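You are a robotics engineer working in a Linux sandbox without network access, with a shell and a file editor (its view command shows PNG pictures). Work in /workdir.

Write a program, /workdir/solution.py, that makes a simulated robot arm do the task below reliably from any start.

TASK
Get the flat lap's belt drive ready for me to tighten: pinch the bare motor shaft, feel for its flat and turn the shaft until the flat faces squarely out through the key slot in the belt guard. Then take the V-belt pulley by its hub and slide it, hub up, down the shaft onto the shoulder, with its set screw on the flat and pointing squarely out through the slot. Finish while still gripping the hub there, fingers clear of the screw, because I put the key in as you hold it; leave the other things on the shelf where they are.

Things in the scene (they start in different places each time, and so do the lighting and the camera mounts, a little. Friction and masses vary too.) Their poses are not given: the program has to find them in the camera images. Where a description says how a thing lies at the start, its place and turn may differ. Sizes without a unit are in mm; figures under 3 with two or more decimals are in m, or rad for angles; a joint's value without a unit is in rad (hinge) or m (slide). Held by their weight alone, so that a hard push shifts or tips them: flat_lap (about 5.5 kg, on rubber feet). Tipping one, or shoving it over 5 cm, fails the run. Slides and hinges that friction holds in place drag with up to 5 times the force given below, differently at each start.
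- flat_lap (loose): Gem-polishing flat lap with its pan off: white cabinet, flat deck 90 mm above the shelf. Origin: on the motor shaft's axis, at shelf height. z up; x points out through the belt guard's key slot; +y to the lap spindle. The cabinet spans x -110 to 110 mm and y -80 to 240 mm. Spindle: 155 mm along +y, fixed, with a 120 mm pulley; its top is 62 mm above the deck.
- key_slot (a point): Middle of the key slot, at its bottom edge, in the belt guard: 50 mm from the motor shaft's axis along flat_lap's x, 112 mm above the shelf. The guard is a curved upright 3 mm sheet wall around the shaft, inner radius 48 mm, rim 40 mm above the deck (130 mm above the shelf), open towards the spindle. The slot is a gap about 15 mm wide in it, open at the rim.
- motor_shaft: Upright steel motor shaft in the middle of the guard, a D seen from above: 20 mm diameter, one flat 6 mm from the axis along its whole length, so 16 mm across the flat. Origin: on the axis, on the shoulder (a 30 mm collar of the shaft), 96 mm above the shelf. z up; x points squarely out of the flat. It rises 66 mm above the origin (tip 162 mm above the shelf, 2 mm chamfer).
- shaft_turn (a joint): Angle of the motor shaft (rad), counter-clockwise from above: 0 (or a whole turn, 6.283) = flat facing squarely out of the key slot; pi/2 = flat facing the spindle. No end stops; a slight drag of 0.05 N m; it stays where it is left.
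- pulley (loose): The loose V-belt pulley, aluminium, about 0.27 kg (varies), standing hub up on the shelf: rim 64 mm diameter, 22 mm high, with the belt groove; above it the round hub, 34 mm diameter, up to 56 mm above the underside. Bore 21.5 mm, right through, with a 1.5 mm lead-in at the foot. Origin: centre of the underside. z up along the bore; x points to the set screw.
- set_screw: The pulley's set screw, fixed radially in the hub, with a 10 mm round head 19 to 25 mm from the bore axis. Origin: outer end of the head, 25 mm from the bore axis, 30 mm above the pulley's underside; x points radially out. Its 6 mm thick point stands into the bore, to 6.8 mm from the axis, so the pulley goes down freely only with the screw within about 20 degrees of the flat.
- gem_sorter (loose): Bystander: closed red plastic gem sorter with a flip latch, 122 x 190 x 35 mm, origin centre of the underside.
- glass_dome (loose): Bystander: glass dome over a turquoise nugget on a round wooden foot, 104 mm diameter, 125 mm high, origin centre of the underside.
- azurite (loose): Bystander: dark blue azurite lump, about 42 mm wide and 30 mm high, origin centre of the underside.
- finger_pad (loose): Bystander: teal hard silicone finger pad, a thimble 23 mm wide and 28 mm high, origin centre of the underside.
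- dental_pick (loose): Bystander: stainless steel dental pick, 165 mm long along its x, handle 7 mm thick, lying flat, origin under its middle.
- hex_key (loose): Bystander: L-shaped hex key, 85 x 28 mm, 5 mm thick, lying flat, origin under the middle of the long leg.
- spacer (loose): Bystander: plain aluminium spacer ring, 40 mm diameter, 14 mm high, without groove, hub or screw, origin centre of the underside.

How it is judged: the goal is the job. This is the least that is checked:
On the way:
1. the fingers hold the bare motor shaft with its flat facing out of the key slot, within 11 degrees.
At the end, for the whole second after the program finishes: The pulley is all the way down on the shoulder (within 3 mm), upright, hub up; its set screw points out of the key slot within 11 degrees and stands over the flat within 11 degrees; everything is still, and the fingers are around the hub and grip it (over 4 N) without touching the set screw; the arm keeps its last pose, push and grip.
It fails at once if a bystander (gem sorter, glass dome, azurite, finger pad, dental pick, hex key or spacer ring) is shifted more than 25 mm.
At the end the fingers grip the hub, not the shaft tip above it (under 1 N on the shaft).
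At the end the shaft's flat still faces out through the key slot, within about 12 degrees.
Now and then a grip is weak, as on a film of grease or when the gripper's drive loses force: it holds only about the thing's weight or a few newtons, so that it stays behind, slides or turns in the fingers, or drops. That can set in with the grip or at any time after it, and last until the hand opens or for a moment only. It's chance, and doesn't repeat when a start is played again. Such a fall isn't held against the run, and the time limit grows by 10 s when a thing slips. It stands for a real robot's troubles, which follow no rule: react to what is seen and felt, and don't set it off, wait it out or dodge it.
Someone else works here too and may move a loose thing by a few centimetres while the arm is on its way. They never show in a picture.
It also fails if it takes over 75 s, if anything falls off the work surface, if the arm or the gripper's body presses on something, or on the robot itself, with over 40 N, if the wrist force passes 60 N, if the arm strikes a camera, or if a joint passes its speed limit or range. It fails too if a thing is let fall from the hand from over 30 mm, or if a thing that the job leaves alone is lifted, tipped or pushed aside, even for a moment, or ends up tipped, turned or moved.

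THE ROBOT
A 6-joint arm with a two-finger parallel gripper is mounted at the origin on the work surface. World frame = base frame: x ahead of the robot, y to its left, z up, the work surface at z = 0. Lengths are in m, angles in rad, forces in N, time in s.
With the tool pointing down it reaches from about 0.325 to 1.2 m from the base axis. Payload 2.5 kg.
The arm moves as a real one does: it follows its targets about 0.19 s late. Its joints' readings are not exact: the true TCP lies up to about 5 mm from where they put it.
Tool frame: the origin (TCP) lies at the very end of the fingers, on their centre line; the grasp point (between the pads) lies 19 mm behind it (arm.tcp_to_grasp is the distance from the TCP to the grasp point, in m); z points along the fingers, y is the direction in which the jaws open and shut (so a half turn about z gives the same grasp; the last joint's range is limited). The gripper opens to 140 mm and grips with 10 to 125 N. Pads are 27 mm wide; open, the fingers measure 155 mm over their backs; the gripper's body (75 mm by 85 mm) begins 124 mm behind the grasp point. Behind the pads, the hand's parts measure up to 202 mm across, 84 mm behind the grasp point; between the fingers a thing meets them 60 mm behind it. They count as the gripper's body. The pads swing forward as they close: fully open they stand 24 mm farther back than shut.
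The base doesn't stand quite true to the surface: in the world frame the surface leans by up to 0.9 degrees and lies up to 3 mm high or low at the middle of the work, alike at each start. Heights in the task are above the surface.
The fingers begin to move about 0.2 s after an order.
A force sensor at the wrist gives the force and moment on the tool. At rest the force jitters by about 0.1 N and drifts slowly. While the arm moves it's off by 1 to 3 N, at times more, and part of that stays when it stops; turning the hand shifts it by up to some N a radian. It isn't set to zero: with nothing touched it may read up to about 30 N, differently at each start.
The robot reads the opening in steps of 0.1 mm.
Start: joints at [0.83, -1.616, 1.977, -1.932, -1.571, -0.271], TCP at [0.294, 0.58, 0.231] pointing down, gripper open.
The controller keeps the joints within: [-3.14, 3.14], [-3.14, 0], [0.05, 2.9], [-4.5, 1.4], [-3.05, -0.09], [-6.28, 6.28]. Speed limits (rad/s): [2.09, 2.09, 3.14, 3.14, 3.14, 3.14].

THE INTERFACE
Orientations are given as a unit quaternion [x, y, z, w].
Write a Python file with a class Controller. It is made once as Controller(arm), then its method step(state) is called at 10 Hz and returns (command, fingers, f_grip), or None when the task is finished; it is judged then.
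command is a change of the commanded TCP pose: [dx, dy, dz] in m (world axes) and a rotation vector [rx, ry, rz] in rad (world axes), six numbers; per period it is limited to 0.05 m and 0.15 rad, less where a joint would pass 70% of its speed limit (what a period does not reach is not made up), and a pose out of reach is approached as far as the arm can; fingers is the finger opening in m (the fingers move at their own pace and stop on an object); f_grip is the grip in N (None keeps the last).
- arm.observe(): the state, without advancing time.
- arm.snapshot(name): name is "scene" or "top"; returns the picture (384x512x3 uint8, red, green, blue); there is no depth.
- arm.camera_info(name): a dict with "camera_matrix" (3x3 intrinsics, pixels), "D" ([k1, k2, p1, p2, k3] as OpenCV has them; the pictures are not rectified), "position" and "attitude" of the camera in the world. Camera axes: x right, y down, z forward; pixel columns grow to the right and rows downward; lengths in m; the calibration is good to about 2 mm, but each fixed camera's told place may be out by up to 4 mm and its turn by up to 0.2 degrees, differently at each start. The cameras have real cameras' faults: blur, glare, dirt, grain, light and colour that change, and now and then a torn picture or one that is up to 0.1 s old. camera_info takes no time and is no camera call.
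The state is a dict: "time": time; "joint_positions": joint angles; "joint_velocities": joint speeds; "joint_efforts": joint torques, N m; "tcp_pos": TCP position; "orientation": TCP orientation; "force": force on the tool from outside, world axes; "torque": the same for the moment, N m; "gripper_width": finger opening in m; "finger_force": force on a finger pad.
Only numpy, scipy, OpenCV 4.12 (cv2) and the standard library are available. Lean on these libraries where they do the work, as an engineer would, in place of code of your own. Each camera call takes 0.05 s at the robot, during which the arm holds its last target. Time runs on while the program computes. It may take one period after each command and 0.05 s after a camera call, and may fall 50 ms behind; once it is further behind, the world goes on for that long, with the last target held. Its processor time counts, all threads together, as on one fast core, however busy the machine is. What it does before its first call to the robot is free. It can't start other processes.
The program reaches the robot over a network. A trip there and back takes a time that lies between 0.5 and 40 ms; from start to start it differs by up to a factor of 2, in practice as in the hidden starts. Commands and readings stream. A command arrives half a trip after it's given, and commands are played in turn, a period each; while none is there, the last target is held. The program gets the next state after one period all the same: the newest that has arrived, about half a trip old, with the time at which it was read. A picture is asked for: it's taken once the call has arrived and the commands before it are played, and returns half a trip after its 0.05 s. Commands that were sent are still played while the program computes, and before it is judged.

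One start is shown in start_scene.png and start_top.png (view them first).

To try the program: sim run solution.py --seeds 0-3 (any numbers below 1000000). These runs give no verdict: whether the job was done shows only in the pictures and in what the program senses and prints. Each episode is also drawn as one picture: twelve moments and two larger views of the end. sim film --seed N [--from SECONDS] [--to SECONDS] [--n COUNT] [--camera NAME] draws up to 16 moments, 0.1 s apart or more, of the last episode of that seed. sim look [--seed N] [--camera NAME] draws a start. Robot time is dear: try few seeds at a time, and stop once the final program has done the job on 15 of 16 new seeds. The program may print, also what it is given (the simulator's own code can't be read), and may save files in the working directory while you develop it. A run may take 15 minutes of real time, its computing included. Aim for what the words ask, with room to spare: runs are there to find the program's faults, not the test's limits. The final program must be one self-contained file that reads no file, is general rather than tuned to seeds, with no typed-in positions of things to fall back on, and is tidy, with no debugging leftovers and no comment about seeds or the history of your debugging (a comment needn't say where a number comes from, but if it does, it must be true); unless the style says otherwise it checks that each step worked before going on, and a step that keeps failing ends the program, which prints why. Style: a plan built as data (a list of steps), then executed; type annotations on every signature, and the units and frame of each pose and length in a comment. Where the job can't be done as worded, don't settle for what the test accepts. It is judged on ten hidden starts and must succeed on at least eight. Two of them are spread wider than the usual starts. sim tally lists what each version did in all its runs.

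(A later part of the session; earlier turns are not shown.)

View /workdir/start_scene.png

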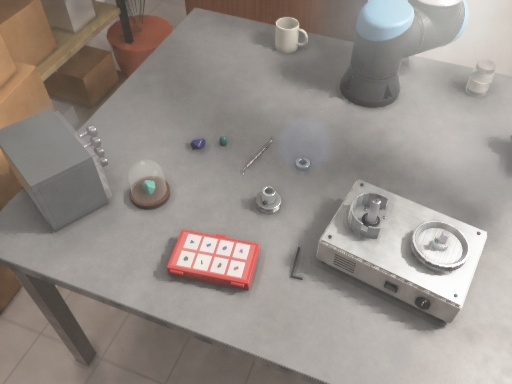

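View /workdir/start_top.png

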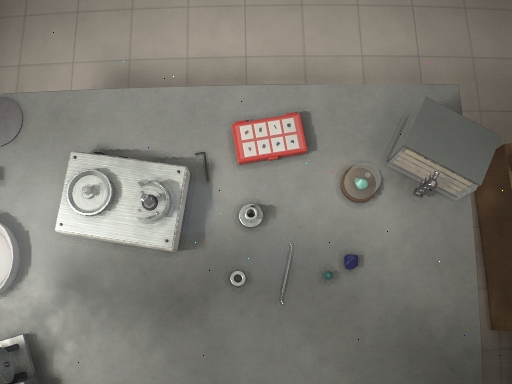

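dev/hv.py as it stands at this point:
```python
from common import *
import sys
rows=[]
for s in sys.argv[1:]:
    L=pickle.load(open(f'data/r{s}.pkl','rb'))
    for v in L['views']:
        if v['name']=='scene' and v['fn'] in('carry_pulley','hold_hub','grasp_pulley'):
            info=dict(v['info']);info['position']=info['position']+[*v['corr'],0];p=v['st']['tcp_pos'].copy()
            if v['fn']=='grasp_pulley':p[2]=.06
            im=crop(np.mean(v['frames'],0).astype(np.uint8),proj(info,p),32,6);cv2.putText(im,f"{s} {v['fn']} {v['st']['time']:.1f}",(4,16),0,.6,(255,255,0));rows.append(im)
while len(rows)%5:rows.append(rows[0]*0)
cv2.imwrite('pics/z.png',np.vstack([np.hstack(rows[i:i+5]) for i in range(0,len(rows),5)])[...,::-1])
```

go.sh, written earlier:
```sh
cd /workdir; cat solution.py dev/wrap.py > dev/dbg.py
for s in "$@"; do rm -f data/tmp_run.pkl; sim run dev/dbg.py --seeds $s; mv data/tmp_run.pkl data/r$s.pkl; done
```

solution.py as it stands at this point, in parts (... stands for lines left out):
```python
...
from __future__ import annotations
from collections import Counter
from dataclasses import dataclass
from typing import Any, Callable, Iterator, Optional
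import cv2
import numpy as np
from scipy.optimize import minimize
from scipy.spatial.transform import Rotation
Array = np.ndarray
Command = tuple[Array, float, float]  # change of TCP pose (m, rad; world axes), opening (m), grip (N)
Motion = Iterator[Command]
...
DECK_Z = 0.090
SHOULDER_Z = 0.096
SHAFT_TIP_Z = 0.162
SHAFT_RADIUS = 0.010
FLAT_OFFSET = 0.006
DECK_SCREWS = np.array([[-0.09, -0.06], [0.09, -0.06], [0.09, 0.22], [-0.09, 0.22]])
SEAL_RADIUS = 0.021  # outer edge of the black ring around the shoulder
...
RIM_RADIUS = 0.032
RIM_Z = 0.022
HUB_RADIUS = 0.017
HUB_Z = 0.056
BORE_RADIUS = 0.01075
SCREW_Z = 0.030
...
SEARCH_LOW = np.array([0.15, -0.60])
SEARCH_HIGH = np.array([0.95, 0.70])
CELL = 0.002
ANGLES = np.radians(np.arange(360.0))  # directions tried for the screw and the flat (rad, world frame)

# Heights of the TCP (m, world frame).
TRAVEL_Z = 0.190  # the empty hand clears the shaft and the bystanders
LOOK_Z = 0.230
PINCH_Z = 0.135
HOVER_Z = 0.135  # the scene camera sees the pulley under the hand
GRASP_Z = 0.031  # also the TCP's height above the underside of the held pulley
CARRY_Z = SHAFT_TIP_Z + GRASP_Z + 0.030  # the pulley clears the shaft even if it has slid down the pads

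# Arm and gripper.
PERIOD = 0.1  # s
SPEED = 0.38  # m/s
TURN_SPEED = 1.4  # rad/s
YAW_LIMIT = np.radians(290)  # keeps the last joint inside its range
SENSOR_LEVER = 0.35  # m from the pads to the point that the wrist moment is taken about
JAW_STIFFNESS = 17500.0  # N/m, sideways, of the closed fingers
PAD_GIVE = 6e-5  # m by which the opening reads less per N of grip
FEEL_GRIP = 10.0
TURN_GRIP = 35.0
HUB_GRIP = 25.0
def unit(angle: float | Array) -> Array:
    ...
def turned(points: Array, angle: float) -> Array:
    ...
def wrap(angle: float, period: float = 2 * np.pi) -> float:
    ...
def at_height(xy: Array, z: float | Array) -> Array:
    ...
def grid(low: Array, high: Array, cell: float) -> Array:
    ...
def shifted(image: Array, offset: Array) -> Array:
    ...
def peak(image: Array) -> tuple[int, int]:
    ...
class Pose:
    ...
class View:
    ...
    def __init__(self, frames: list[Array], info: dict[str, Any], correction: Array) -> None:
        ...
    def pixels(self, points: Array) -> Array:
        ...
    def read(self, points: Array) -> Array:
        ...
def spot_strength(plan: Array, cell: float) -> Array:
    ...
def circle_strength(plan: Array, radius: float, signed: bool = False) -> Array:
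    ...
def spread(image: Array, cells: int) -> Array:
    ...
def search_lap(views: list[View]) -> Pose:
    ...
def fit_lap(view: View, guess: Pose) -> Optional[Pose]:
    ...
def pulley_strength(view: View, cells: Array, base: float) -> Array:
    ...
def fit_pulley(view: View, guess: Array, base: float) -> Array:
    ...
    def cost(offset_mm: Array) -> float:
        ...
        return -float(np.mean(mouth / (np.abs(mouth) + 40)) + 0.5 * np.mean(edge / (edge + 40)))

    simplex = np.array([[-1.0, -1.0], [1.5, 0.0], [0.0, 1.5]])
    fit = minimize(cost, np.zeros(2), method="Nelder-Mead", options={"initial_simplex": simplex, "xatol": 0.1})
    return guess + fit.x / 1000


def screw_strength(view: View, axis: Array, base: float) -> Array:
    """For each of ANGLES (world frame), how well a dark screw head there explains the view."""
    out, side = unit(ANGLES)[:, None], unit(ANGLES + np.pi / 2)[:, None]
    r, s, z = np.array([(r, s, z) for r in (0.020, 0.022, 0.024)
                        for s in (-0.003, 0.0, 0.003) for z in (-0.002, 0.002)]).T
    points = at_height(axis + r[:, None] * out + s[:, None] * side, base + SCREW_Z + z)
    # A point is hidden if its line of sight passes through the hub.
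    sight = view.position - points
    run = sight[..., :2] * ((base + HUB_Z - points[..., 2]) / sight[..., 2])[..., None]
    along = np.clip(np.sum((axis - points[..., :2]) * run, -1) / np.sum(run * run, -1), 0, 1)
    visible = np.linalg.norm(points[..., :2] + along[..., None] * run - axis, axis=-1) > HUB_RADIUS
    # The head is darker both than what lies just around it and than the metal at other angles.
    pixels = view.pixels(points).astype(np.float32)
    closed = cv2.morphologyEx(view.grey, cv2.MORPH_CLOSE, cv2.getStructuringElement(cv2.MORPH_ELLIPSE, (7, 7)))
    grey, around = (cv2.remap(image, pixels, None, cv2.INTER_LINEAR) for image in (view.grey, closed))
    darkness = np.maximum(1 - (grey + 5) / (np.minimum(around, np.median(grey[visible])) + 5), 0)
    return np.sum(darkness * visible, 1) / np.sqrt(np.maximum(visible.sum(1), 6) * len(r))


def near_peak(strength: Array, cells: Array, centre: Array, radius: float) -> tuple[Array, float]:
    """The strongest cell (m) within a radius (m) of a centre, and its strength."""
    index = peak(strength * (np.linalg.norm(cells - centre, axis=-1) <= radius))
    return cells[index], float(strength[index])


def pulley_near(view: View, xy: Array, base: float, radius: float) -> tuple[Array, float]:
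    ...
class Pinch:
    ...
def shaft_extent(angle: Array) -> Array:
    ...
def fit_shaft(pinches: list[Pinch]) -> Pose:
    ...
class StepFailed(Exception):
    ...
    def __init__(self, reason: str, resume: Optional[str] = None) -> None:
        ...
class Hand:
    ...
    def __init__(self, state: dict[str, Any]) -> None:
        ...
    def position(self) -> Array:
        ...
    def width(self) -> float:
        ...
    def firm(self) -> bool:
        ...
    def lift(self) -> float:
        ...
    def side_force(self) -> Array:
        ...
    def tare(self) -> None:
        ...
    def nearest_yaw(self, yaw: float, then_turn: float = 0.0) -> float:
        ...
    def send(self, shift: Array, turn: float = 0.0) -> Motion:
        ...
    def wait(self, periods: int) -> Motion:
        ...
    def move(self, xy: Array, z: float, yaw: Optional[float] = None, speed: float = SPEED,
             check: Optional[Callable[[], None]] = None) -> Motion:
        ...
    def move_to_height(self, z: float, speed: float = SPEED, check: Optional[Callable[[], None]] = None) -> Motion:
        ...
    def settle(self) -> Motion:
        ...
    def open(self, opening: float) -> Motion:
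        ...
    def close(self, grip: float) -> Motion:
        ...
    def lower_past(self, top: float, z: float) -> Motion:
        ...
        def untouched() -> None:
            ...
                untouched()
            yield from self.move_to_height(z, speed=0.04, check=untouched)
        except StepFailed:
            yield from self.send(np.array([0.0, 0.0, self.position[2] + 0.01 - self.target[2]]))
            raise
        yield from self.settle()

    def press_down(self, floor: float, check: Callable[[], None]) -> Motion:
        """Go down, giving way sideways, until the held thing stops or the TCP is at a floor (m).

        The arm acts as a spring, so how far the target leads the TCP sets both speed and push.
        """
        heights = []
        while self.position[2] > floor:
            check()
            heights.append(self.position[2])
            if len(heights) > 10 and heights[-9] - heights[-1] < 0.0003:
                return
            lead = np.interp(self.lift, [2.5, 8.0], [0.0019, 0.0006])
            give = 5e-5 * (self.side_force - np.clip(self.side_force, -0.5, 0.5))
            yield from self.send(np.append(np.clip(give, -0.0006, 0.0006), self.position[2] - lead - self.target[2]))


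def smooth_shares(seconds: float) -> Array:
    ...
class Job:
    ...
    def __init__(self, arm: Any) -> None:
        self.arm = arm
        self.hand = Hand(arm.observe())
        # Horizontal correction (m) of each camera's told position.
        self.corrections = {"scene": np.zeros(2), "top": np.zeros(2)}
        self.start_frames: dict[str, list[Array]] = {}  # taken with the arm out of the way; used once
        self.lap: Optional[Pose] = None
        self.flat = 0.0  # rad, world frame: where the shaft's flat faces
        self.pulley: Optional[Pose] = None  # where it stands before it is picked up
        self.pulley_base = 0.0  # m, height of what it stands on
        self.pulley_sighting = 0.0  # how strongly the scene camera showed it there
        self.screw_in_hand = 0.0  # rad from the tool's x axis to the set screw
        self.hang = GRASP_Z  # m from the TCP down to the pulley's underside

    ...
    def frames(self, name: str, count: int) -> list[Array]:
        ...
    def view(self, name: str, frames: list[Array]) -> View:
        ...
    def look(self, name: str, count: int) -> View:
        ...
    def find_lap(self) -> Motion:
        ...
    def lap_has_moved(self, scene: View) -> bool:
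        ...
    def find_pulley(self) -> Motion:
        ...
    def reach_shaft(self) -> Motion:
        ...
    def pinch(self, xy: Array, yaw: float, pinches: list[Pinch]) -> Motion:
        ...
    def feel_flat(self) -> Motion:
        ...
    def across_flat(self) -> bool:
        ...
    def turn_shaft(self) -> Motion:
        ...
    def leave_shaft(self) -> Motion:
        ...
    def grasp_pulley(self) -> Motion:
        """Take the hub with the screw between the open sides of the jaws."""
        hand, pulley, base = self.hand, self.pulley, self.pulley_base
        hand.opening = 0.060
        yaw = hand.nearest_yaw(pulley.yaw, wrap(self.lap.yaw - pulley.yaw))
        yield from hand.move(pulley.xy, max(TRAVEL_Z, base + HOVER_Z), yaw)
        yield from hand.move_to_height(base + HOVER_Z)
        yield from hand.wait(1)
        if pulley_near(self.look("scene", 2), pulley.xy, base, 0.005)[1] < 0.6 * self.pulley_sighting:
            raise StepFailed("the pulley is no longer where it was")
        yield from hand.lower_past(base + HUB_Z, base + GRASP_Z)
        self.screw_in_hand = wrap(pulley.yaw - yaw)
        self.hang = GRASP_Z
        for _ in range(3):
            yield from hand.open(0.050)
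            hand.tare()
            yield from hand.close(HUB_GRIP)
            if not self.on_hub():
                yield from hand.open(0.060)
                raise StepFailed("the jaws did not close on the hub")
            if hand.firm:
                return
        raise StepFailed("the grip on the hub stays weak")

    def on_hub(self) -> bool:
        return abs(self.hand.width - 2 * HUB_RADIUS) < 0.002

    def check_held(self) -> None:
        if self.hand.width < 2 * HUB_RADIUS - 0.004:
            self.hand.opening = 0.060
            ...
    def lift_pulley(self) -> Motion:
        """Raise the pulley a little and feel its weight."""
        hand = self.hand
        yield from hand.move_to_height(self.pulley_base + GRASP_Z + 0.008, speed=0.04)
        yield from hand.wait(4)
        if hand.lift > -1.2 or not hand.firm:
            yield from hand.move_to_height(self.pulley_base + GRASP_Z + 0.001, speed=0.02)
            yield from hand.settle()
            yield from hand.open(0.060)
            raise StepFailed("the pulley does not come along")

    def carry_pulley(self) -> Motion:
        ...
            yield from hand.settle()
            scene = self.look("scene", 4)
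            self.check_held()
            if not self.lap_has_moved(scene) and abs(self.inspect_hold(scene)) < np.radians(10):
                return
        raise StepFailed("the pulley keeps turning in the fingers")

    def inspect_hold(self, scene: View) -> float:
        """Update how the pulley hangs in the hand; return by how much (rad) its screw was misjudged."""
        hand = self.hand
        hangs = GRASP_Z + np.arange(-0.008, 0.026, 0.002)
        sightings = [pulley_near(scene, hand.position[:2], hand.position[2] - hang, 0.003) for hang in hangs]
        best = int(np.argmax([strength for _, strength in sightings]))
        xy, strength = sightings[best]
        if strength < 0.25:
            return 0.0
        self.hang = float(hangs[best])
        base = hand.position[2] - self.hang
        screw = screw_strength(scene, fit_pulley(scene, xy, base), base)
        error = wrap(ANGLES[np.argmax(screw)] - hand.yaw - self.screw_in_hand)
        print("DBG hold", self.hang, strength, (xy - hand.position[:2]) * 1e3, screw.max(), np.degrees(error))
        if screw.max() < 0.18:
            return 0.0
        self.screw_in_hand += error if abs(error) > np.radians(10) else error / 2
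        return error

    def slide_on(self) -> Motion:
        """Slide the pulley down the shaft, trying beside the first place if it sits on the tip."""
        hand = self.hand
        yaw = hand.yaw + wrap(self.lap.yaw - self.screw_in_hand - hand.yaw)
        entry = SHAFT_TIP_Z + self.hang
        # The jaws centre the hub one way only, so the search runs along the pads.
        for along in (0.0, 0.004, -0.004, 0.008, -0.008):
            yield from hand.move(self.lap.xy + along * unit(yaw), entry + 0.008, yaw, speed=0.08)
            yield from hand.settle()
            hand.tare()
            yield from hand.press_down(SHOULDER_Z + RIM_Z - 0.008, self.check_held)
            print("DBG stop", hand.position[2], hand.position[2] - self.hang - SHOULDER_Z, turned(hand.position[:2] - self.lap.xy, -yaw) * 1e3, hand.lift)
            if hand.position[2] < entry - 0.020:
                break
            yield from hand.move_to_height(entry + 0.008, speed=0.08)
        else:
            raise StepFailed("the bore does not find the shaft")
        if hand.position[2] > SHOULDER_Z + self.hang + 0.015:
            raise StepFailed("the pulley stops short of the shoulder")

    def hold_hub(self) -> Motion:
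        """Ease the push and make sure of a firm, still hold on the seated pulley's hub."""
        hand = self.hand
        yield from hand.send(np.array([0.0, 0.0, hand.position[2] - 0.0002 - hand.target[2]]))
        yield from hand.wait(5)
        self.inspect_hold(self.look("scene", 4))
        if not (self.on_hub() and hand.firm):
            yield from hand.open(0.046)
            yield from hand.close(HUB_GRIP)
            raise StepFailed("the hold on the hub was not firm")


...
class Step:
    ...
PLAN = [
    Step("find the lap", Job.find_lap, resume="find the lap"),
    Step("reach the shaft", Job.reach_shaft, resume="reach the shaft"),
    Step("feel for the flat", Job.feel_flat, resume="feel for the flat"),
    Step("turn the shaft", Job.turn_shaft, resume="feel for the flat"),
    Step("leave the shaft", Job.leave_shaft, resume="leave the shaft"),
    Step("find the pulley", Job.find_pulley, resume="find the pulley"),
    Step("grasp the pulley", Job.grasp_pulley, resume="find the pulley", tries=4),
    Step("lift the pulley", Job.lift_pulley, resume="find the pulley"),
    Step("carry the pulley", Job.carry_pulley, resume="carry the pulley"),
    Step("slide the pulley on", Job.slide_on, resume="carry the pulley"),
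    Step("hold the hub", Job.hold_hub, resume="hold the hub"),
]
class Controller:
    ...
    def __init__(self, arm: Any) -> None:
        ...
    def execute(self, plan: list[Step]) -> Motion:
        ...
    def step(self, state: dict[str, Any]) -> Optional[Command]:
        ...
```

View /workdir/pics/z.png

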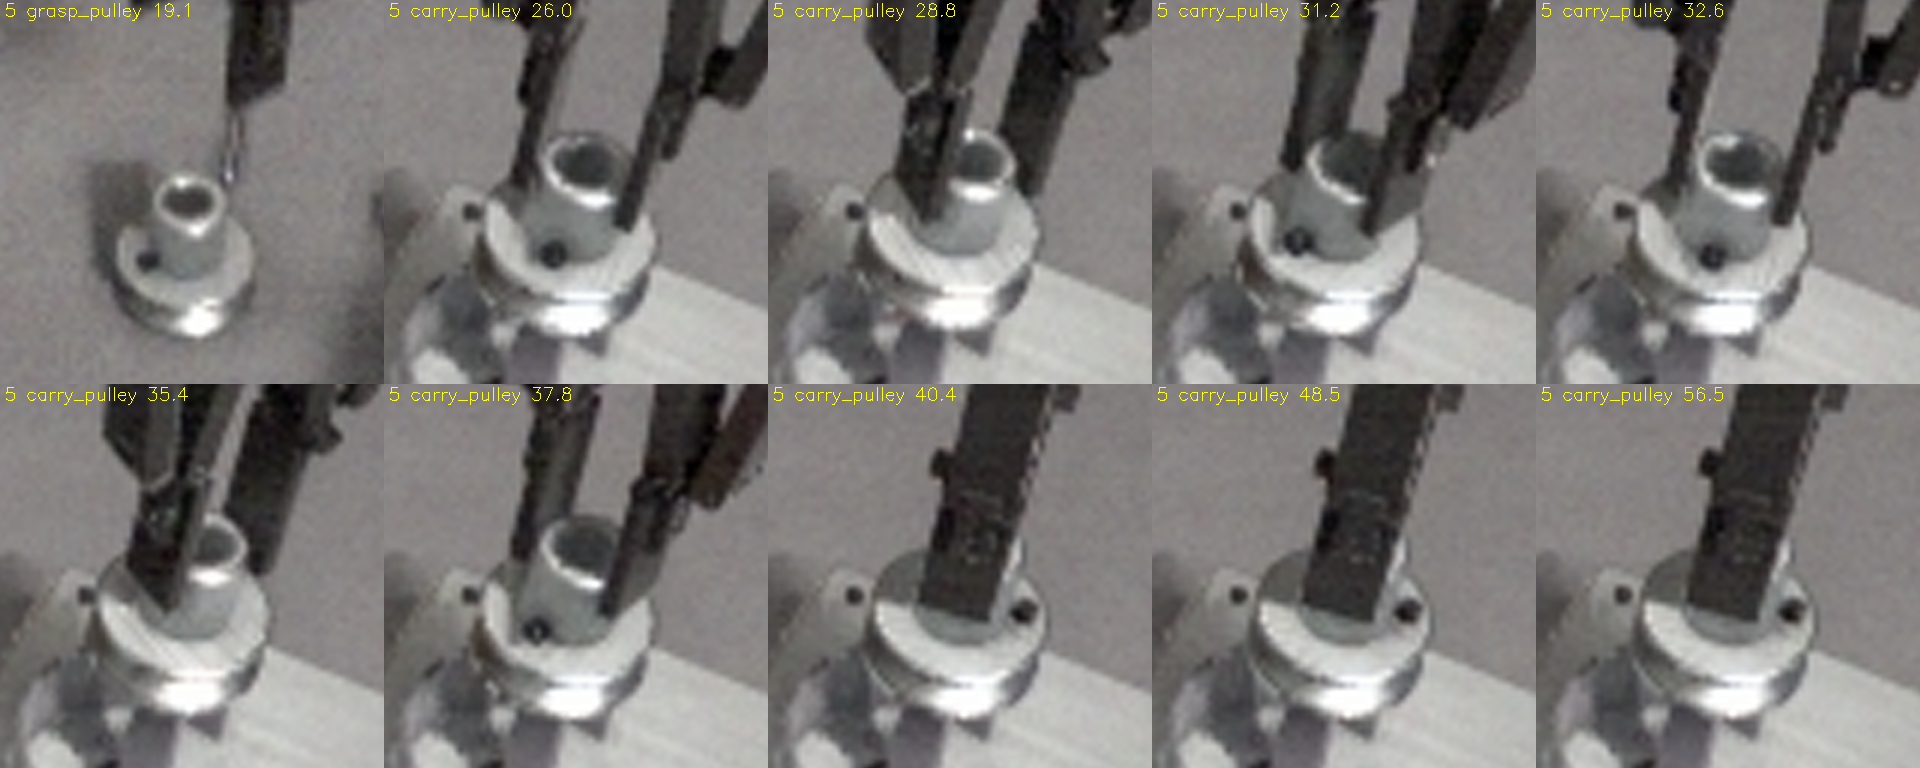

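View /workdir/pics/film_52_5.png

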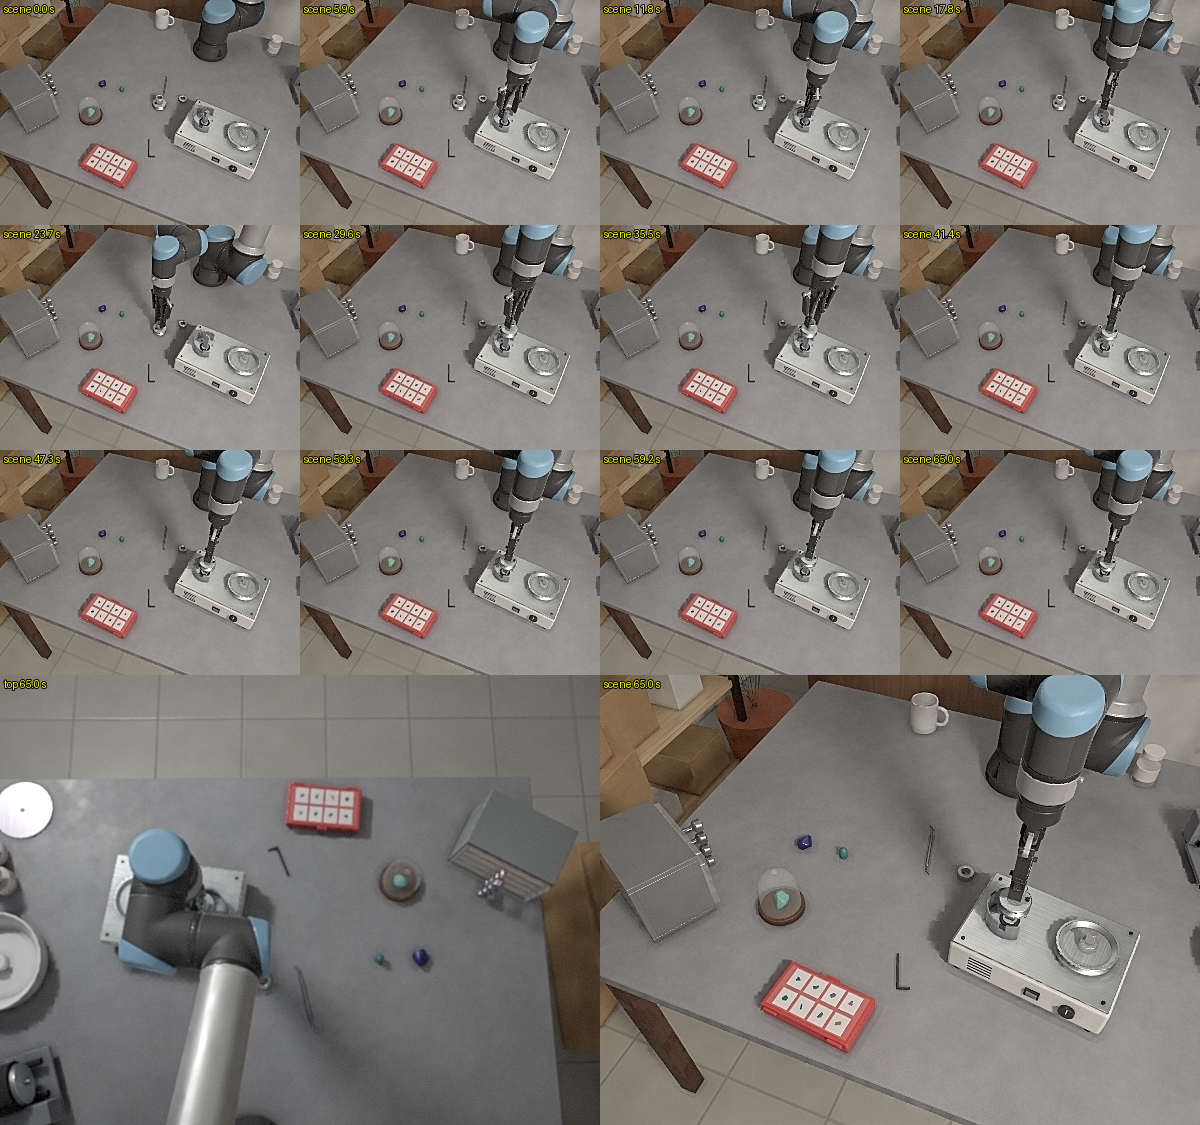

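```bash
cd /workdir; cat > dev/lg.py <<'E'
import pickle,numpy as np,sys
np.set_printoptions(suppress=True,linewidth=200,precision=1,floatmode='fixed')
L=pickle.load(open(f'data/r{sys.argv[1]}.pkl','rb'))['log'];k=int(sys.argv[4]) if len(sys.argv)>4 else 1
for st,p,yaw,lift,side,op,g in L[::k]:
    if float(sys.argv[2])<=st['time']<=float(sys.argv[3]):
        print('%.1f'%st['time'],st['tcp_pos']*1e3,(p-st['tcp_pos'])*1e3,'yaw %.0f lift %.1f'%(np.degrees(yaw),lift),side,'Tz %.2f op %.0f w %.1f ff %.1f'%(st['torque'][2],op*1e3,st['gripper_width']*1e3,st['finger_force']))
E
python3 dev/lg.py 5 14 17; echo; python3 dev/lg.py 5 21.5 24.5; echo; python3 dev/lg.py 5 41 47.6 2
```

```text
14.1 [572.9  98.2 135.0] [-0.2 -0.1 -0.0] yaw -39 lift 3.3 [-3.1 -2.1] Tz -0.25 op 0 w 15.3 ff 10.6
14.2 [572.8  98.1 135.1] [-0.0  0.0 -0.1] yaw -39 lift 1.3 [-0.6 -0.0] Tz -0.25 op 0 w 15.3 ff 10.6
14.3 [572.8  98.1 135.1] [-0.0  0.0 -0.1] yaw -39 lift 0.8 [-0.1  0.4] Tz -0.25 op 0 w 15.3 ff 10.6
14.4 [572.9  98.2 135.2] [-0.1 -0.0 -0.2] yaw -39 lift 3.4 [-1.5  0.8] Tz -0.26 op 0 w 13.8 ff 38.6
14.5 [572.9  98.2 135.2] [-0.1  0.0 -0.2] yaw -40 lift 3.8 [-1.6  0.8] Tz -0.26 op 0 w 13.8 ff 38.6
14.6 [572.9  98.2 135.2] [-0.3  0.1 -0.2] yaw -43 lift 3.7 [-1.7  0.8] Tz -0.23 op 0 w 13.8 ff 38.6
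14.7 [572.9  98.2 135.2] [-0.4  0.2 -0.2] yaw -48 lift 3.7 [-1.5  0.7] Tz -0.10 op 0 w 13.8 ff 38.6
14.8 [572.8  98.3 135.2] [-0.5  0.3 -0.2] yaw -54 lift 3.5 [-1.2  0.8] Tz -0.02 op 0 w 13.8 ff 38.6
14.9 [572.7  98.4 135.2] [-0.5  0.4 -0.2] yaw -60 lift 3.3 [-0.8  0.9] Tz -0.04 op 0 w 13.8 ff 38.6
15.0 [572.6  98.5 135.2] [-0.5  0.5 -0.2] yaw -66 lift 3.0 [-0.4  0.7] Tz -0.06 op 0 w 13.8 ff 38.5
15.1 [572.5  98.6 135.2] [-0.5  0.5 -0.2] yaw -72 lift 2.2 [-0.0  0.4] Tz -0.11 op 0 w 13.8 ff 38.5
15.2 [572.4  98.8 135.2] [-0.4  0.6 -0.2] yaw -78 lift 2.6 [0.2 0.2] Tz -0.15 op 0 w 13.8 ff 38.5
15.3 [572.3  99.0 135.2] [-0.4  0.6 -0.2] yaw -84 lift 1.2 [ 0.4 -0.0] Tz -0.19 op 0 w 13.8 ff 38.5
15.4 [572.2  99.2 135.2] [-0.3  0.6 -0.2] yaw -90 lift 0.9 [ 0.4 -0.2] Tz -0.22 op 0 w 13.8 ff 38.5
15.5 [572.2  99.4 135.2] [-0.2  0.6 -0.2] yaw -95 lift 1.4 [ 0.4 -0.3] Tz -0.24 op 0 w 13.8 ff 38.5
15.6 [572.2  99.6 135.2] [-0.2  0.5 -0.2] yaw -98 lift 1.5 [ 0.3 -0.3] Tz -0.26 op 0 w 13.8 ff 38.5
15.7 [572.1  99.7 135.2] [-0.2  0.3 -0.2] yaw -99 lift 1.4 [ 0.2 -0.5] Tz -0.30 op 0 w 13.8 ff 38.5
15.8 [572.2  99.9 135.2] [-0.2  0.2 -0.2] yaw -99 lift 1.6 [ 0.2 -0.4] Tz -0.31 op 0 w 13.8 ff 38.5
15.9 [572.2 100.0 135.2] [-0.2  0.1 -0.2] yaw -99 lift 2.1 [ 0.1 -0.4] Tz -0.31 op 0 w 13.8 ff 38.6
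16.0 [572.2 100.0 135.2] [-0.2  0.1 -0.2] yaw -99 lift 2.0 [ 0.1 -0.4] Tz -0.34 op 0 w 13.8 ff 38.6
16.1 [572.2 100.0 135.2] [-0.2  0.0 -0.2] yaw -99 lift 2.2 [ 0.1 -0.4] Tz -0.33 op 0 w 13.8 ff 38.6
16.2 [572.2 100.0 135.2] [-0.2  0.0 -0.2] yaw -99 lift 1.8 [ 0.1 -0.4] Tz -0.34 op 0 w 13.8 ff 38.6
16.3 [572.2 100.0 135.2] [-0.2  0.0 -0.2] yaw -99 lift 1.8 [ 0.1 -0.4] Tz -0.33 op 0 w 13.8 ff 38.6
16.4 [572.2 100.0 135.2] [-0.2  0.0 -0.2] yaw -99 lift 1.9 [ 0.1 -0.4] Tz -0.33 op 0 w 13.8 ff 38.6
16.5 [572.2 100.0 135.2] [-0.2  0.0 -0.2] yaw -99 lift 1.8 [ 0.1 -0.4] Tz -0.34 op 0 w 13.8 ff 38.6
16.6 [572.2 100.0 135.2] [-0.2  0.0 -0.2] yaw -99 lift 1.8 [ 0.1 -0.4] Tz -0.34 op 40 w 13.8 ff 38.6
16.7 [572.2 100.0 135.2] [-0.2  0.0 -0.2] yaw -99 lift 1.8 [ 0.1 -0.4] Tz -0.33 op 40 w 13.8 ff 38.6
16.8 [572.2 100.0 135.2] [-0.2  0.0 -0.2] yaw -99 lift 2.1 [ 0.1 -0.4] Tz -0.34 op 40 w 13.8 ff 38.6
16.9 [572.0 100.1 135.0] [ 0.0  0.0 10.5] yaw -99 lift 0.4 [-0.4 -0.3] Tz -0.54 op 40 w 34.1 ff 0.0
17.0 [571.9 100.1 135.2] [ 0.1 -0.0 27.3] yaw -99 lift -0.1 [-0.4 -0.2] Tz -0.54 op 40 w 40.0 ff 0.0

21.6 [ 482.6 -122.3   47.1] [ 0.0  0.0 -6.1] yaw -35 lift 0.3 [0.0 0.0] Tz -0.22 op 60 w 60.0 ff 0.0
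21.7 [ 482.6 -122.4   45.8] [-0.0  0.0 -8.8] yaw -35 lift 0.5 [0.0 0.0] Tz -0.22 op 60 w 60.0 ff 0.0
21.8 [ 482.6 -122.4   43.6] [ -0.1   0.0 -10.0] yaw -35 lift 0.6 [0.0 0.1] Tz -0.21 op 60 w 60.0 ff 0.0
21.9 [ 482.6 -122.4   40.4] [-0.1  0.0 -8.8] yaw -35 lift 0.3 [-0.0  0.0] Tz -0.21 op 60 w 60.0 ff 0.0
22.0 [ 482.6 -122.3   36.9] [-0.0  0.0 -5.9] yaw -35 lift 0.3 [0.0 0.0] Tz -0.21 op 60 w 60.0 ff 0.0
22.1 [ 482.5 -122.3   34.0] [ 0.0 -0.0 -3.0] yaw -35 lift -0.2 [-0.0  0.0] Tz -0.21 op 60 w 60.0 ff 0.0
22.2 [ 482.5 -122.3   32.2] [ 0.1 -0.0 -1.2] yaw -35 lift 0.0 [-0.0  0.0] Tz -0.20 op 60 w 60.0 ff 0.0
22.3 [ 482.5 -122.3   31.4] [ 0.0 -0.0 -0.4] yaw -35 lift -0.1 [-0.0  0.1] Tz -0.21 op 60 w 60.0 ff 0.0
22.4 [ 482.6 -122.3   31.1] [ 0.0 -0.0 -0.1] yaw -35 lift 0.0 [-0.0  0.0] Tz -0.21 op 0 w 60.0 ff 0.0
22.5 [ 482.6 -122.3   31.0] [ 0.0 -0.0 -0.0] yaw -35 lift 0.1 [-0.0  0.0] Tz -0.21 op 0 w 60.0 ff 0.0
22.6 [ 482.6 -122.3   31.0] [ 0.0 -0.0 -0.0] yaw -35 lift 0.0 [-0.0  0.0] Tz -0.21 op 0 w 60.0 ff 0.0
22.7 [ 482.6 -122.3   31.0] [ 0.0  0.0 -0.0] yaw -35 lift -0.1 [-0.0  0.1] Tz -0.21 op 0 w 39.8 ff 0.0
22.8 [ 482.8 -122.5   31.2] [-0.3  0.2 -0.2] yaw -35 lift 2.4 [0.6 0.1] Tz -0.21 op 0 w 32.3 ff 25.0
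22.9 [ 482.8 -122.5   31.2] [-0.3  0.2  0.9] yaw -35 lift 2.7 [0.5 0.1] Tz -0.21 op 0 w 32.3 ff 25.0
23.0 [ 482.8 -122.5   31.2] [-0.2  0.1  2.7] yaw -35 lift 1.2 [ 0.7 -0.1] Tz -0.21 op 0 w 32.3 ff 24.9
23.1 [ 482.5 -122.3   31.4] [ 0.1 -0.1  4.7] yaw -35 lift -2.5 [0.1 0.1] Tz -0.21 op 0 w 32.3 ff 24.5
23.2 [ 482.4 -122.2   32.4] [ 0.2 -0.1  5.5] yaw -35 lift -2.8 [0.0 0.0] Tz -0.20 op 0 w 32.3 ff 24.6
23.3 [ 482.4 -122.2   34.1] [ 0.2 -0.1  4.9] yaw -35 lift -2.7 [-0.0  0.0] Tz -0.20 op 0 w 32.1 ff 24.6
23.4 [ 482.4 -122.2   36.0] [ 0.2 -0.1  3.0] yaw -35 lift -1.9 [-0.0  0.0] Tz -0.19 op 0 w 32.1 ff 24.6
23.5 [ 482.4 -122.2   37.5] [ 0.1 -0.1  1.5] yaw -35 lift -2.3 [ 0.0 -0.0] Tz -0.20 op 0 w 32.0 ff 24.6
23.6 [ 482.4 -122.2   38.4] [ 0.1 -0.1  0.6] yaw -35 lift -2.7 [ 0.0 -0.0] Tz -0.21 op 0 w 32.0 ff 24.6
23.7 [ 482.4 -122.2   38.7] [ 0.1 -0.1  0.3] yaw -35 lift -2.9 [-0.0 -0.0] Tz -0.20 op 0 w 32.0 ff 24.6
23.8 [ 482.4 -122.2   38.8] [ 0.2 -0.1  5.6] yaw -35 lift -2.8 [-0.0 -0.1] Tz -0.20 op 0 w 32.0 ff 24.6
23.9 [ 482.3 -122.2   38.9] [ 0.2 -0.2 23.9] yaw -35 lift -3.0 [-0.0 -0.1] Tz -0.20 op 0 w 32.0 ff 24.6
24.0 [ 482.2 -122.1   41.2] [ 0.4 -0.2 53.0] yaw -35 lift -4.4 [-0.0 -0.0] Tz -0.20 op 0 w 31.9 ff 24.7
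24.1 [ 482.1 -122.0   50.5] [ 0.5 -0.3 80.5] yaw -35 lift -5.2 [-0.1 -0.1] Tz -0.19 op 0 w 31.9 ff 24.7
24.2 [ 482.4 -122.3   70.3] [ 0.2 -0.1 97.5] yaw -35 lift -4.6 [-0.0 -0.0] Tz -0.21 op 0 w 31.9 ff 24.7
24.3 [ 483.1 -122.7   99.4] [-0.5  0.4 99.8] yaw -35 lift -2.9 [-0.1  0.0] Tz -0.20 op 0 w 31.9 ff 24.7
24.4 [ 483.7 -123.1  133.4] [-1.1  0.8 84.2] yaw -35 lift -2.1 [-0.0 -0.1] Tz -0.20 op 0 w 31.9 ff 24.7
24.5 [ 483.9 -123.2  167.2] [-1.3  0.9 55.8] yaw -35 lift -2.8 [-0.0 -0.0] Tz -0.20 op 0 w 31.9 ff 24.7

41.2 [573.7  99.6 211.7] [ 0.3 -0.0 -0.7] yaw 90 lift -2.5 [-0.6  0.5] Tz 0.33 op 0 w 31.9 ff 24.7
41.4 [573.7  99.6 210.8] [ 0.2 -0.0 -1.9] yaw 90 lift 0.5 [-0.0  0.0] Tz 0.33 op 0 w 31.9 ff 24.7
41.6 [573.7  99.6 209.2] [ 0.2 -0.0 -1.9] yaw 90 lift -0.1 [-0.0  0.0] Tz 0.32 op 0 w 31.9 ff 24.7
41.8 [573.7  99.6 207.8] [ 0.2 -0.0 -1.9] yaw 90 lift 0.1 [-0.0 -0.0] Tz 0.32 op 0 w 31.9 ff 24.7
42.0 [573.7  99.6 206.4] [ 0.2 -0.0 -1.9] yaw 90 lift 0.1 [-0.1  0.0] Tz 0.32 op 0 w 31.9 ff 24.7
42.2 [573.7  99.6 204.9] [ 0.2 -0.0 -1.9] yaw 90 lift 0.4 [-0.1 -0.0] Tz 0.31 op 0 w 31.9 ff 24.7
42.4 [573.7  99.6 203.4] [ 0.2 -0.0 -1.9] yaw 90 lift -0.2 [-0.1 -0.0] Tz 0.32 op 0 w 31.9 ff 24.7
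42.6 [573.7  99.6 202.0] [ 0.2 -0.0 -1.9] yaw 90 lift 0.0 [-0.1 -0.0] Tz 0.32 op 0 w 31.9 ff 24.7
42.8 [573.7  99.6 200.5] [ 0.2 -0.0 -1.9] yaw 90 lift -0.1 [-0.1 -0.0] Tz 0.31 op 0 w 31.9 ff 24.7
43.0 [573.8  99.5 199.2] [ 0.1  0.0 -1.9] yaw 90 lift 0.5 [ 0.1 -0.7] Tz 0.32 op 0 w 31.9 ff 24.8
43.2 [573.8  99.5 197.7] [ 0.1 -0.0 -1.9] yaw 90 lift -0.2 [ 0.3 -1.1] Tz 0.31 op 0 w 31.9 ff 24.7
43.4 [573.8  99.4 196.3] [ 0.1 -0.0 -1.9] yaw 90 lift -0.2 [ 0.4 -1.2] Tz 0.32 op 0 w 31.9 ff 24.7
43.6 [573.8  99.4 194.9] [ 0.1 -0.0 -1.9] yaw 90 lift 0.1 [ 0.4 -1.2] Tz 0.31 op 0 w 31.9 ff 24.7
43.8 [573.8  99.3 193.5] [ 0.1 -0.0 -1.9] yaw 90 lift 0.2 [ 0.4 -1.2] Tz 0.31 op 0 w 31.9 ff 24.7
44.0 [573.8  99.3 192.1] [ 0.1 -0.0 -1.9] yaw 90 lift 0.3 [ 0.4 -1.2] Tz 0.32 op 0 w 31.9 ff 24.7
44.2 [573.8  99.2 190.7] [ 0.1 -0.0 -1.9] yaw 90 lift 0.1 [ 0.5 -1.2] Tz 0.33 op 0 w 31.9 ff 24.7
44.4 [573.8  99.1 189.3] [ 0.1 -0.0 -1.9] yaw 90 lift 0.2 [ 0.5 -1.1] Tz 0.34 op 0 w 31.9 ff 24.7
44.6 [573.8  99.1 187.9] [ 0.1 -0.0 -1.9] yaw 90 lift 0.6 [ 0.4 -1.1] Tz 0.33 op 0 w 31.9 ff 24.7
44.8 [573.8  99.0 186.5] [ 0.1 -0.0 -1.9] yaw 90 lift 0.0 [ 0.5 -1.0] Tz 0.33 op 0 w 31.9 ff 24.7
45.0 [573.8  99.0 185.0] [ 0.1 -0.0 -1.9] yaw 90 lift -0.0 [ 0.4 -0.9] Tz 0.32 op 0 w 31.9 ff 24.7
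45.2 [573.8  98.9 183.6] [ 0.1 -0.0 -1.9] yaw 90 lift 0.5 [ 0.4 -0.8] Tz 0.31 op 0 w 31.9 ff 24.7
45.4 [573.8  98.9 182.2] [ 0.1 -0.0 -1.9] yaw 90 lift 0.4 [ 0.4 -0.8] Tz 0.32 op 0 w 31.9 ff 24.7
45.6 [573.8  98.9 180.8] [ 0.1 -0.0 -1.9] yaw 90 lift -0.1 [ 0.4 -0.8] Tz 0.31 op 0 w 31.9 ff 24.7
45.8 [573.8  98.8 179.4] [ 0.1 -0.0 -1.9] yaw 90 lift 0.1 [ 0.4 -0.8] Tz 0.33 op 0 w 31.9 ff 24.7
46.0 [573.8  98.8 178.0] [ 0.1 -0.0 -1.9] yaw 90 lift 0.1 [ 0.3 -0.7] Tz 0.31 op 0 w 31.9 ff 24.7
46.2 [573.8  98.8 176.5] [ 0.1 -0.0 -1.9] yaw 90 lift 0.3 [ 0.3 -0.7] Tz 0.32 op 0 w 31.9 ff 24.7
46.4 [573.8  98.7 175.2] [ 0.1  0.0 -1.9] yaw 90 lift 1.8 [ 0.1 -0.9] Tz 0.32 op 0 w 31.9 ff 24.8
46.6 [574.0  98.7 174.0] [-0.1  0.0 -1.3] yaw 90 lift 5.1 [-0.5 -0.1] Tz 0.34 op 0 w 31.9 ff 25.1
46.8 [574.3  98.7 173.4] [-0.4  0.0 -0.6] yaw 90 lift 8.6 [-1.4  0.2] Tz 0.33 op 0 w 31.9 ff 25.4
47.0 [574.3  98.7 173.3] [-0.5  0.0 -0.6] yaw 90 lift 8.8 [-1.3  0.3] Tz 0.33 op 0 w 31.9 ff 25.4
47.2 [574.2  98.7 173.3] [-0.5  0.0 -0.6] yaw 90 lift 8.9 [-0.9  0.4] Tz 0.33 op 0 w 31.9 ff 25.4
47.4 [574.2  98.7 173.3] [-0.5  0.0 -0.6] yaw 90 lift 9.1 [-0.7  0.4] Tz 0.33 op 0 w 31.9 ff 25.4
47.6 [574.2  98.7 173.3] [-0.5  0.0  9.0] yaw 90 lift 9.0 [-0.5  0.4] Tz 0.33 op 0 w 31.9 ff 25.4
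```

```bash
cd /workdir; python3 - <<'E'
s=open('solution.py').read()
def rep(a,b):
    global s
    assert s.count(a)==1,(s.count(a),a)
    s=s.replace(a,b)
def between(a,b,new):
    global s
    i=s.index(a);j=s.index(b,i);s=s[:i]+new+s[j:]
rep('''GRASP_Z = 0.031  # also the TCP's height above the underside of the held pulley
CARRY_Z = SHAFT_TIP_Z + GRASP_Z + 0.030  # the pulley clears the shaft even if it has slid down the pads
''','''CARRY_Z = 0.220  # the pulley clears the shaft even if it has slid down the pads
RIM_GAP = 0.004  # m between the fingertips and the rim of the held pulley
HANG = RIM_Z + RIM_GAP  # m from the TCP down to the underside of the held pulley
''')
rep('''def screw_strength(view: View, axis: Array, base: float) -> Array:
    """For each of ANGLES (world frame), how well a dark screw head there explains the view."""
''','''def screw_strength(view: View, axis: Array, base: float, covered: Optional[Array] = None) -> Array:
    """For each of ANGLES, how well a dark screw head there explains the view.

    The pulley's axis and the height of its underside are in m; `covered` marks pixels to ignore.
    """
''')
rep('''    # The head is darker both than what lies just around it and than the metal at other angles.
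    pixels = view.pixels(points).astype(np.float32)
''','''    pixels = view.pixels(points).astype(np.float32)
    if covered is not None:
        visible &= cv2.remap(covered, pixels, None, cv2.INTER_NEAREST) == 0
    if not visible.any():
        return np.zeros_like(ANGLES)
    # The head is darker both than what lies just around it and than the metal at other angles.
''')
rep('''def near_peak(''','''def finger_mask(view: View, tcp: Array, yaw: float) -> Array:
    """Pixels that the fingers may cover while they hold the hub at a TCP position (m) and yaw (rad)."""
    mask = np.zeros(view.grey.shape, np.uint8)
    for side in (-1, 1):
        box = np.array([(x, side * y, z) for x in (-0.016, 0.016) for y in (0.014, 0.028) for z in (-0.004, 0.08)])
        corners = view.pixels(tcp + at_height(turned(box[:, :2], yaw), box[:, 2]))
        cv2.fillConvexPoly(mask, cv2.convexHull(np.round(corners).astype(np.int32)), 1)
    return mask


def near_peak(''')
rep('''    def press_down(''','''    def touch_down(self, floor: float) -> Motion:
        """Creep down until the fingertips touch, then rise by RIM_GAP; `floor` (m) is the limit."""
        self.tare()
        while self.lift < 3:
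            if self.position[2] < floor:
                raise StepFailed("the fingertips found no rim")
            yield from self.send(np.array([0.0, 0.0, self.position[2] - 0.0016 - self.target[2]]))
        print("DBG rim", self.position[2])
        yield from self.send(np.array([0.0, 0.0, self.position[2] + RIM_GAP - self.target[2]]))
        yield from self.wait(4)

    def press_down(''')
rep("self.hang = GRASP_Z  #","self.hang = HANG  #")
between("        yield from hand.lower_past(base + HUB_Z, base + GRASP_Z)","    def on_hub",'''        yield from hand.lower_past(base + HUB_Z, base + RIM_Z + 0.010)
        self.screw_in_hand = wrap(pulley.yaw - yaw)
        yield from self.close_on_hub(base)

    def close_on_hub(self, base: float) -> Motion:
        """With the open jaws beside the hub of a pulley standing at a height (m), grip it just above the rim."""
        hand = self.hand
        hand.opening = 0.048
        yield from hand.touch_down(base + RIM_Z - 0.014)
        self.hang = HANG
        for _ in range(3):
            hand.tare()
            yield from hand.close(HUB_GRIP)
            held, firm = self.on_hub(), hand.firm
            if held and firm:
                return
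            yield from hand.open(0.052)
            yield from hand.wait(1)
            if not held:
                raise StepFailed("the jaws did not close on the hub")
        raise StepFailed("the grip on the hub stays weak")

''')
rep('''        yield from hand.move_to_height(self.pulley_base + GRASP_Z + 0.008, speed=0.04)
''','''        height = hand.target[2]
        yield from hand.move_to_height(height + 0.008, speed=0.04)
''')
rep("self.pulley_base + GRASP_Z + 0.001","height")
between("    def inspect_hold","    def slide_on",'''    def screw_error(self, scene: View, axis: Array, base: float) -> Optional[float]:
        """Angle (rad) from where the held pulley's screw should be to where it is seen, if it is."""
        hand = self.hand
        errors = wrap(ANGLES - hand.yaw - self.screw_in_hand)
        strength = screw_strength(scene, axis, base, finger_mask(scene, hand.position, hand.yaw))
        strength *= np.abs(errors) < np.radians(55)
        print("DBG screw", strength.max(), np.degrees(errors[np.argmax(strength)]))
        return float(errors[np.argmax(strength)]) if strength.max() > 0.15 else None

    def inspect_hold(self, scene: View) -> float:
        """Update how the pulley hangs in the hand; return by how much (rad) its screw was misjudged."""
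        hand = self.hand
        hangs = HANG + np.arange(-0.006, 0.030, 0.002)
        sightings = [pulley_near(scene, hand.position[:2], hand.position[2] - hang, 0.003) for hang in hangs]
        best = int(np.argmax([strength for _, strength in sightings]))
        xy, strength = sightings[best]
        print("DBG hold", hangs[best], strength, (xy - hand.position[:2]) * 1e3)
        if strength < 0.25:
            return 0.0
        self.hang = float(hangs[best])
        base = hand.position[2] - self.hang
        error = self.screw_error(scene, fit_pulley(scene, xy, base), base) or 0.0
        self.screw_in_hand += error if abs(error) > np.radians(10) else error / 2
        return error

''')
rep('''        self.inspect_hold(self.look("scene", 4))
        if not (self''','''        self.screw_error(self.look("scene", 4), self.lap.xy, SHOULDER_Z)
        if not (self''')
open('solution.py','w').write(s)
E
bash dev/go.sh 5 0 1; python3 dev/hv.py 5 0 1
```

View /workdir/pics/z.png

```text
seed 5: ran (44.28 s, 0.45 s of it while the program computed)
  peaks (forces smoothed over 0.04 s; joint_speed as a share of its limit): {'wrist_N': 25.83, 'joint_speed': 0.63}
  printed:
      0.0 s: find the lap
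      0.1 s: reach the shaft
      5.8 s: feel for the flat
    DBG pinch [(141, 19.9, 0.01), (81, 18.81, 0.38), (21, 18.81, 0.42)] flat 231 axis-vis [-0.  -1.5] lapyaw -8.6
    DBG pinch [(141, 19.9, 0.0), (81, 18.81, -0.48), (21, 18.81, -0.44), (51, 15.91, -1.83)] flat 52 axis-vis [ 0.6 -0.7] lapyaw -8.6
     14.3 s: turn the shaft
     16.6 s: leave the shaft
     17.3 s: find the pulley
     17.3 s: grasp the pulley
    DBG rim 0.01701729729158589
     26.2 s: lift the pulley
     27.1 s: carry the pulley
    DBG hold 0.026 0.41138532757759094 [-1.  1.]
    DBG screw 0.38057663705613876 5.56836106793809
     29.4 s: slide the pulley on
    DBG stop 0.11826704008516595 -0.0037329599148340498 [-2.28207862 -0.39899972] 8.375922967355745
     42.2 s: hold the hub
    DBG screw 0.37534281942579484 2.568361067938175
    done: holding the seated pulley, ready for the key
seed 5 drawn, picture: /workdir/pics/film_53_5.png
1 run
seed 0: ran (47.67 s, 0.46 s of it while the program computed)
  peaks (forces smoothed over 0.04 s; joint_speed as a share of its limit): {'wrist_N': 22.35, 'joint_speed': 0.41}
  printed:
      0.0 s: find the lap
      0.1 s: reach the shaft
      6.0 s: feel for the flat
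    DBG pinch [(131, 19.9, 0.01), (71, 16.68, 1.56), (11, 19.75, 0.01)] flat 257 axis-vis [ 1.1 -1.7] lapyaw -19.4
    DBG pinch [(131, 19.9, 0.03), (71, 16.68, 1.59), (11, 19.75, 0.03), (77, 17.34, 1.24)] flat 245 axis-vis [ 1.1 -1.7] lapyaw -19.4
    DBG pinch [(131, 19.9, 0.01), (71, 16.68, 1.58), (11, 19.75, 0.03), (77, 17.34, 1.23), (65, 16.05, 1.85)] flat 244 axis-vis [ 1.1 -1.7] lapyaw -19.4
     17.6 s: turn the shaft
     20.4 s: leave the shaft
     21.1 s: find the pulley
     21.1 s: grasp the pulley
    DBG rim 0.017446351313449657
     29.5 s: lift the pulley
     30.4 s: carry the pulley
    DBG hold 0.03 0.2805541157722473 [ 1. -1.]
    DBG screw 0.07580300834443834 -14.56828779844485
     33.0 s: slide the pulley on
    DBG stop 0.12158739576587353 -0.004412604234126469 [3.07905871 0.43699365] 7.898965061432466
     45.5 s: hold the hub
    DBG screw 0.11209036244286431 4.431712201555089
    done: holding the seated pulley, ready for the key
seed 0 drawn, picture: /workdir/pics/film_54_0.png
1 run
seed 1: ran (47.97 s, 0.47 s of it while the program computed)
  peaks (forces smoothed over 0.04 s; joint_speed as a share of its limit): {'wrist_N': 24.13, 'joint_speed': 0.63}
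  printed:
      0.0 s: find the lap
      0.1 s: reach the shaft
      5.5 s: feel for the flat
    DBG pinch [(168, 18.1, -0.77), (108, 19.39, -0.18), (48, 19.85, 0.04)] flat 148 axis-vis [-1.1 -5.9] lapyaw 18.0
    DBG pinch [(168, 18.1, -1.0), (108, 19.39, -0.35), (48, 19.85, 0.11), (-32, 16.05, 1.6)] flat 149 axis-vis [-1.3 -5.7] lapyaw 18.0
     15.4 s: turn the shaft
     18.8 s: leave the shaft
     19.5 s: find the pulley
     19.5 s: grasp the pulley
    DBG rim 0.017090852615212267
     28.6 s: lift the pulley
     29.5 s: carry the pulley
    the lap has been moved
    DBG hold 0.024 0.3876120448112488 [-1.  1.]
    DBG screw 0.09937817520565456 -4.4770165089500535
     32.8 s: slide the pulley on
    DBG stop 0.11851592729172931 -0.001484072708270695 [-2.4040917   1.97435484] 8.621599712297005
     45.8 s: hold the hub
    DBG screw 0.08004250791337755 -3.477016508950014
    done: holding the seated pulley, ready for the key
seed 1 drawn, picture: /workdir/pics/film_55_1.png
1 run
```

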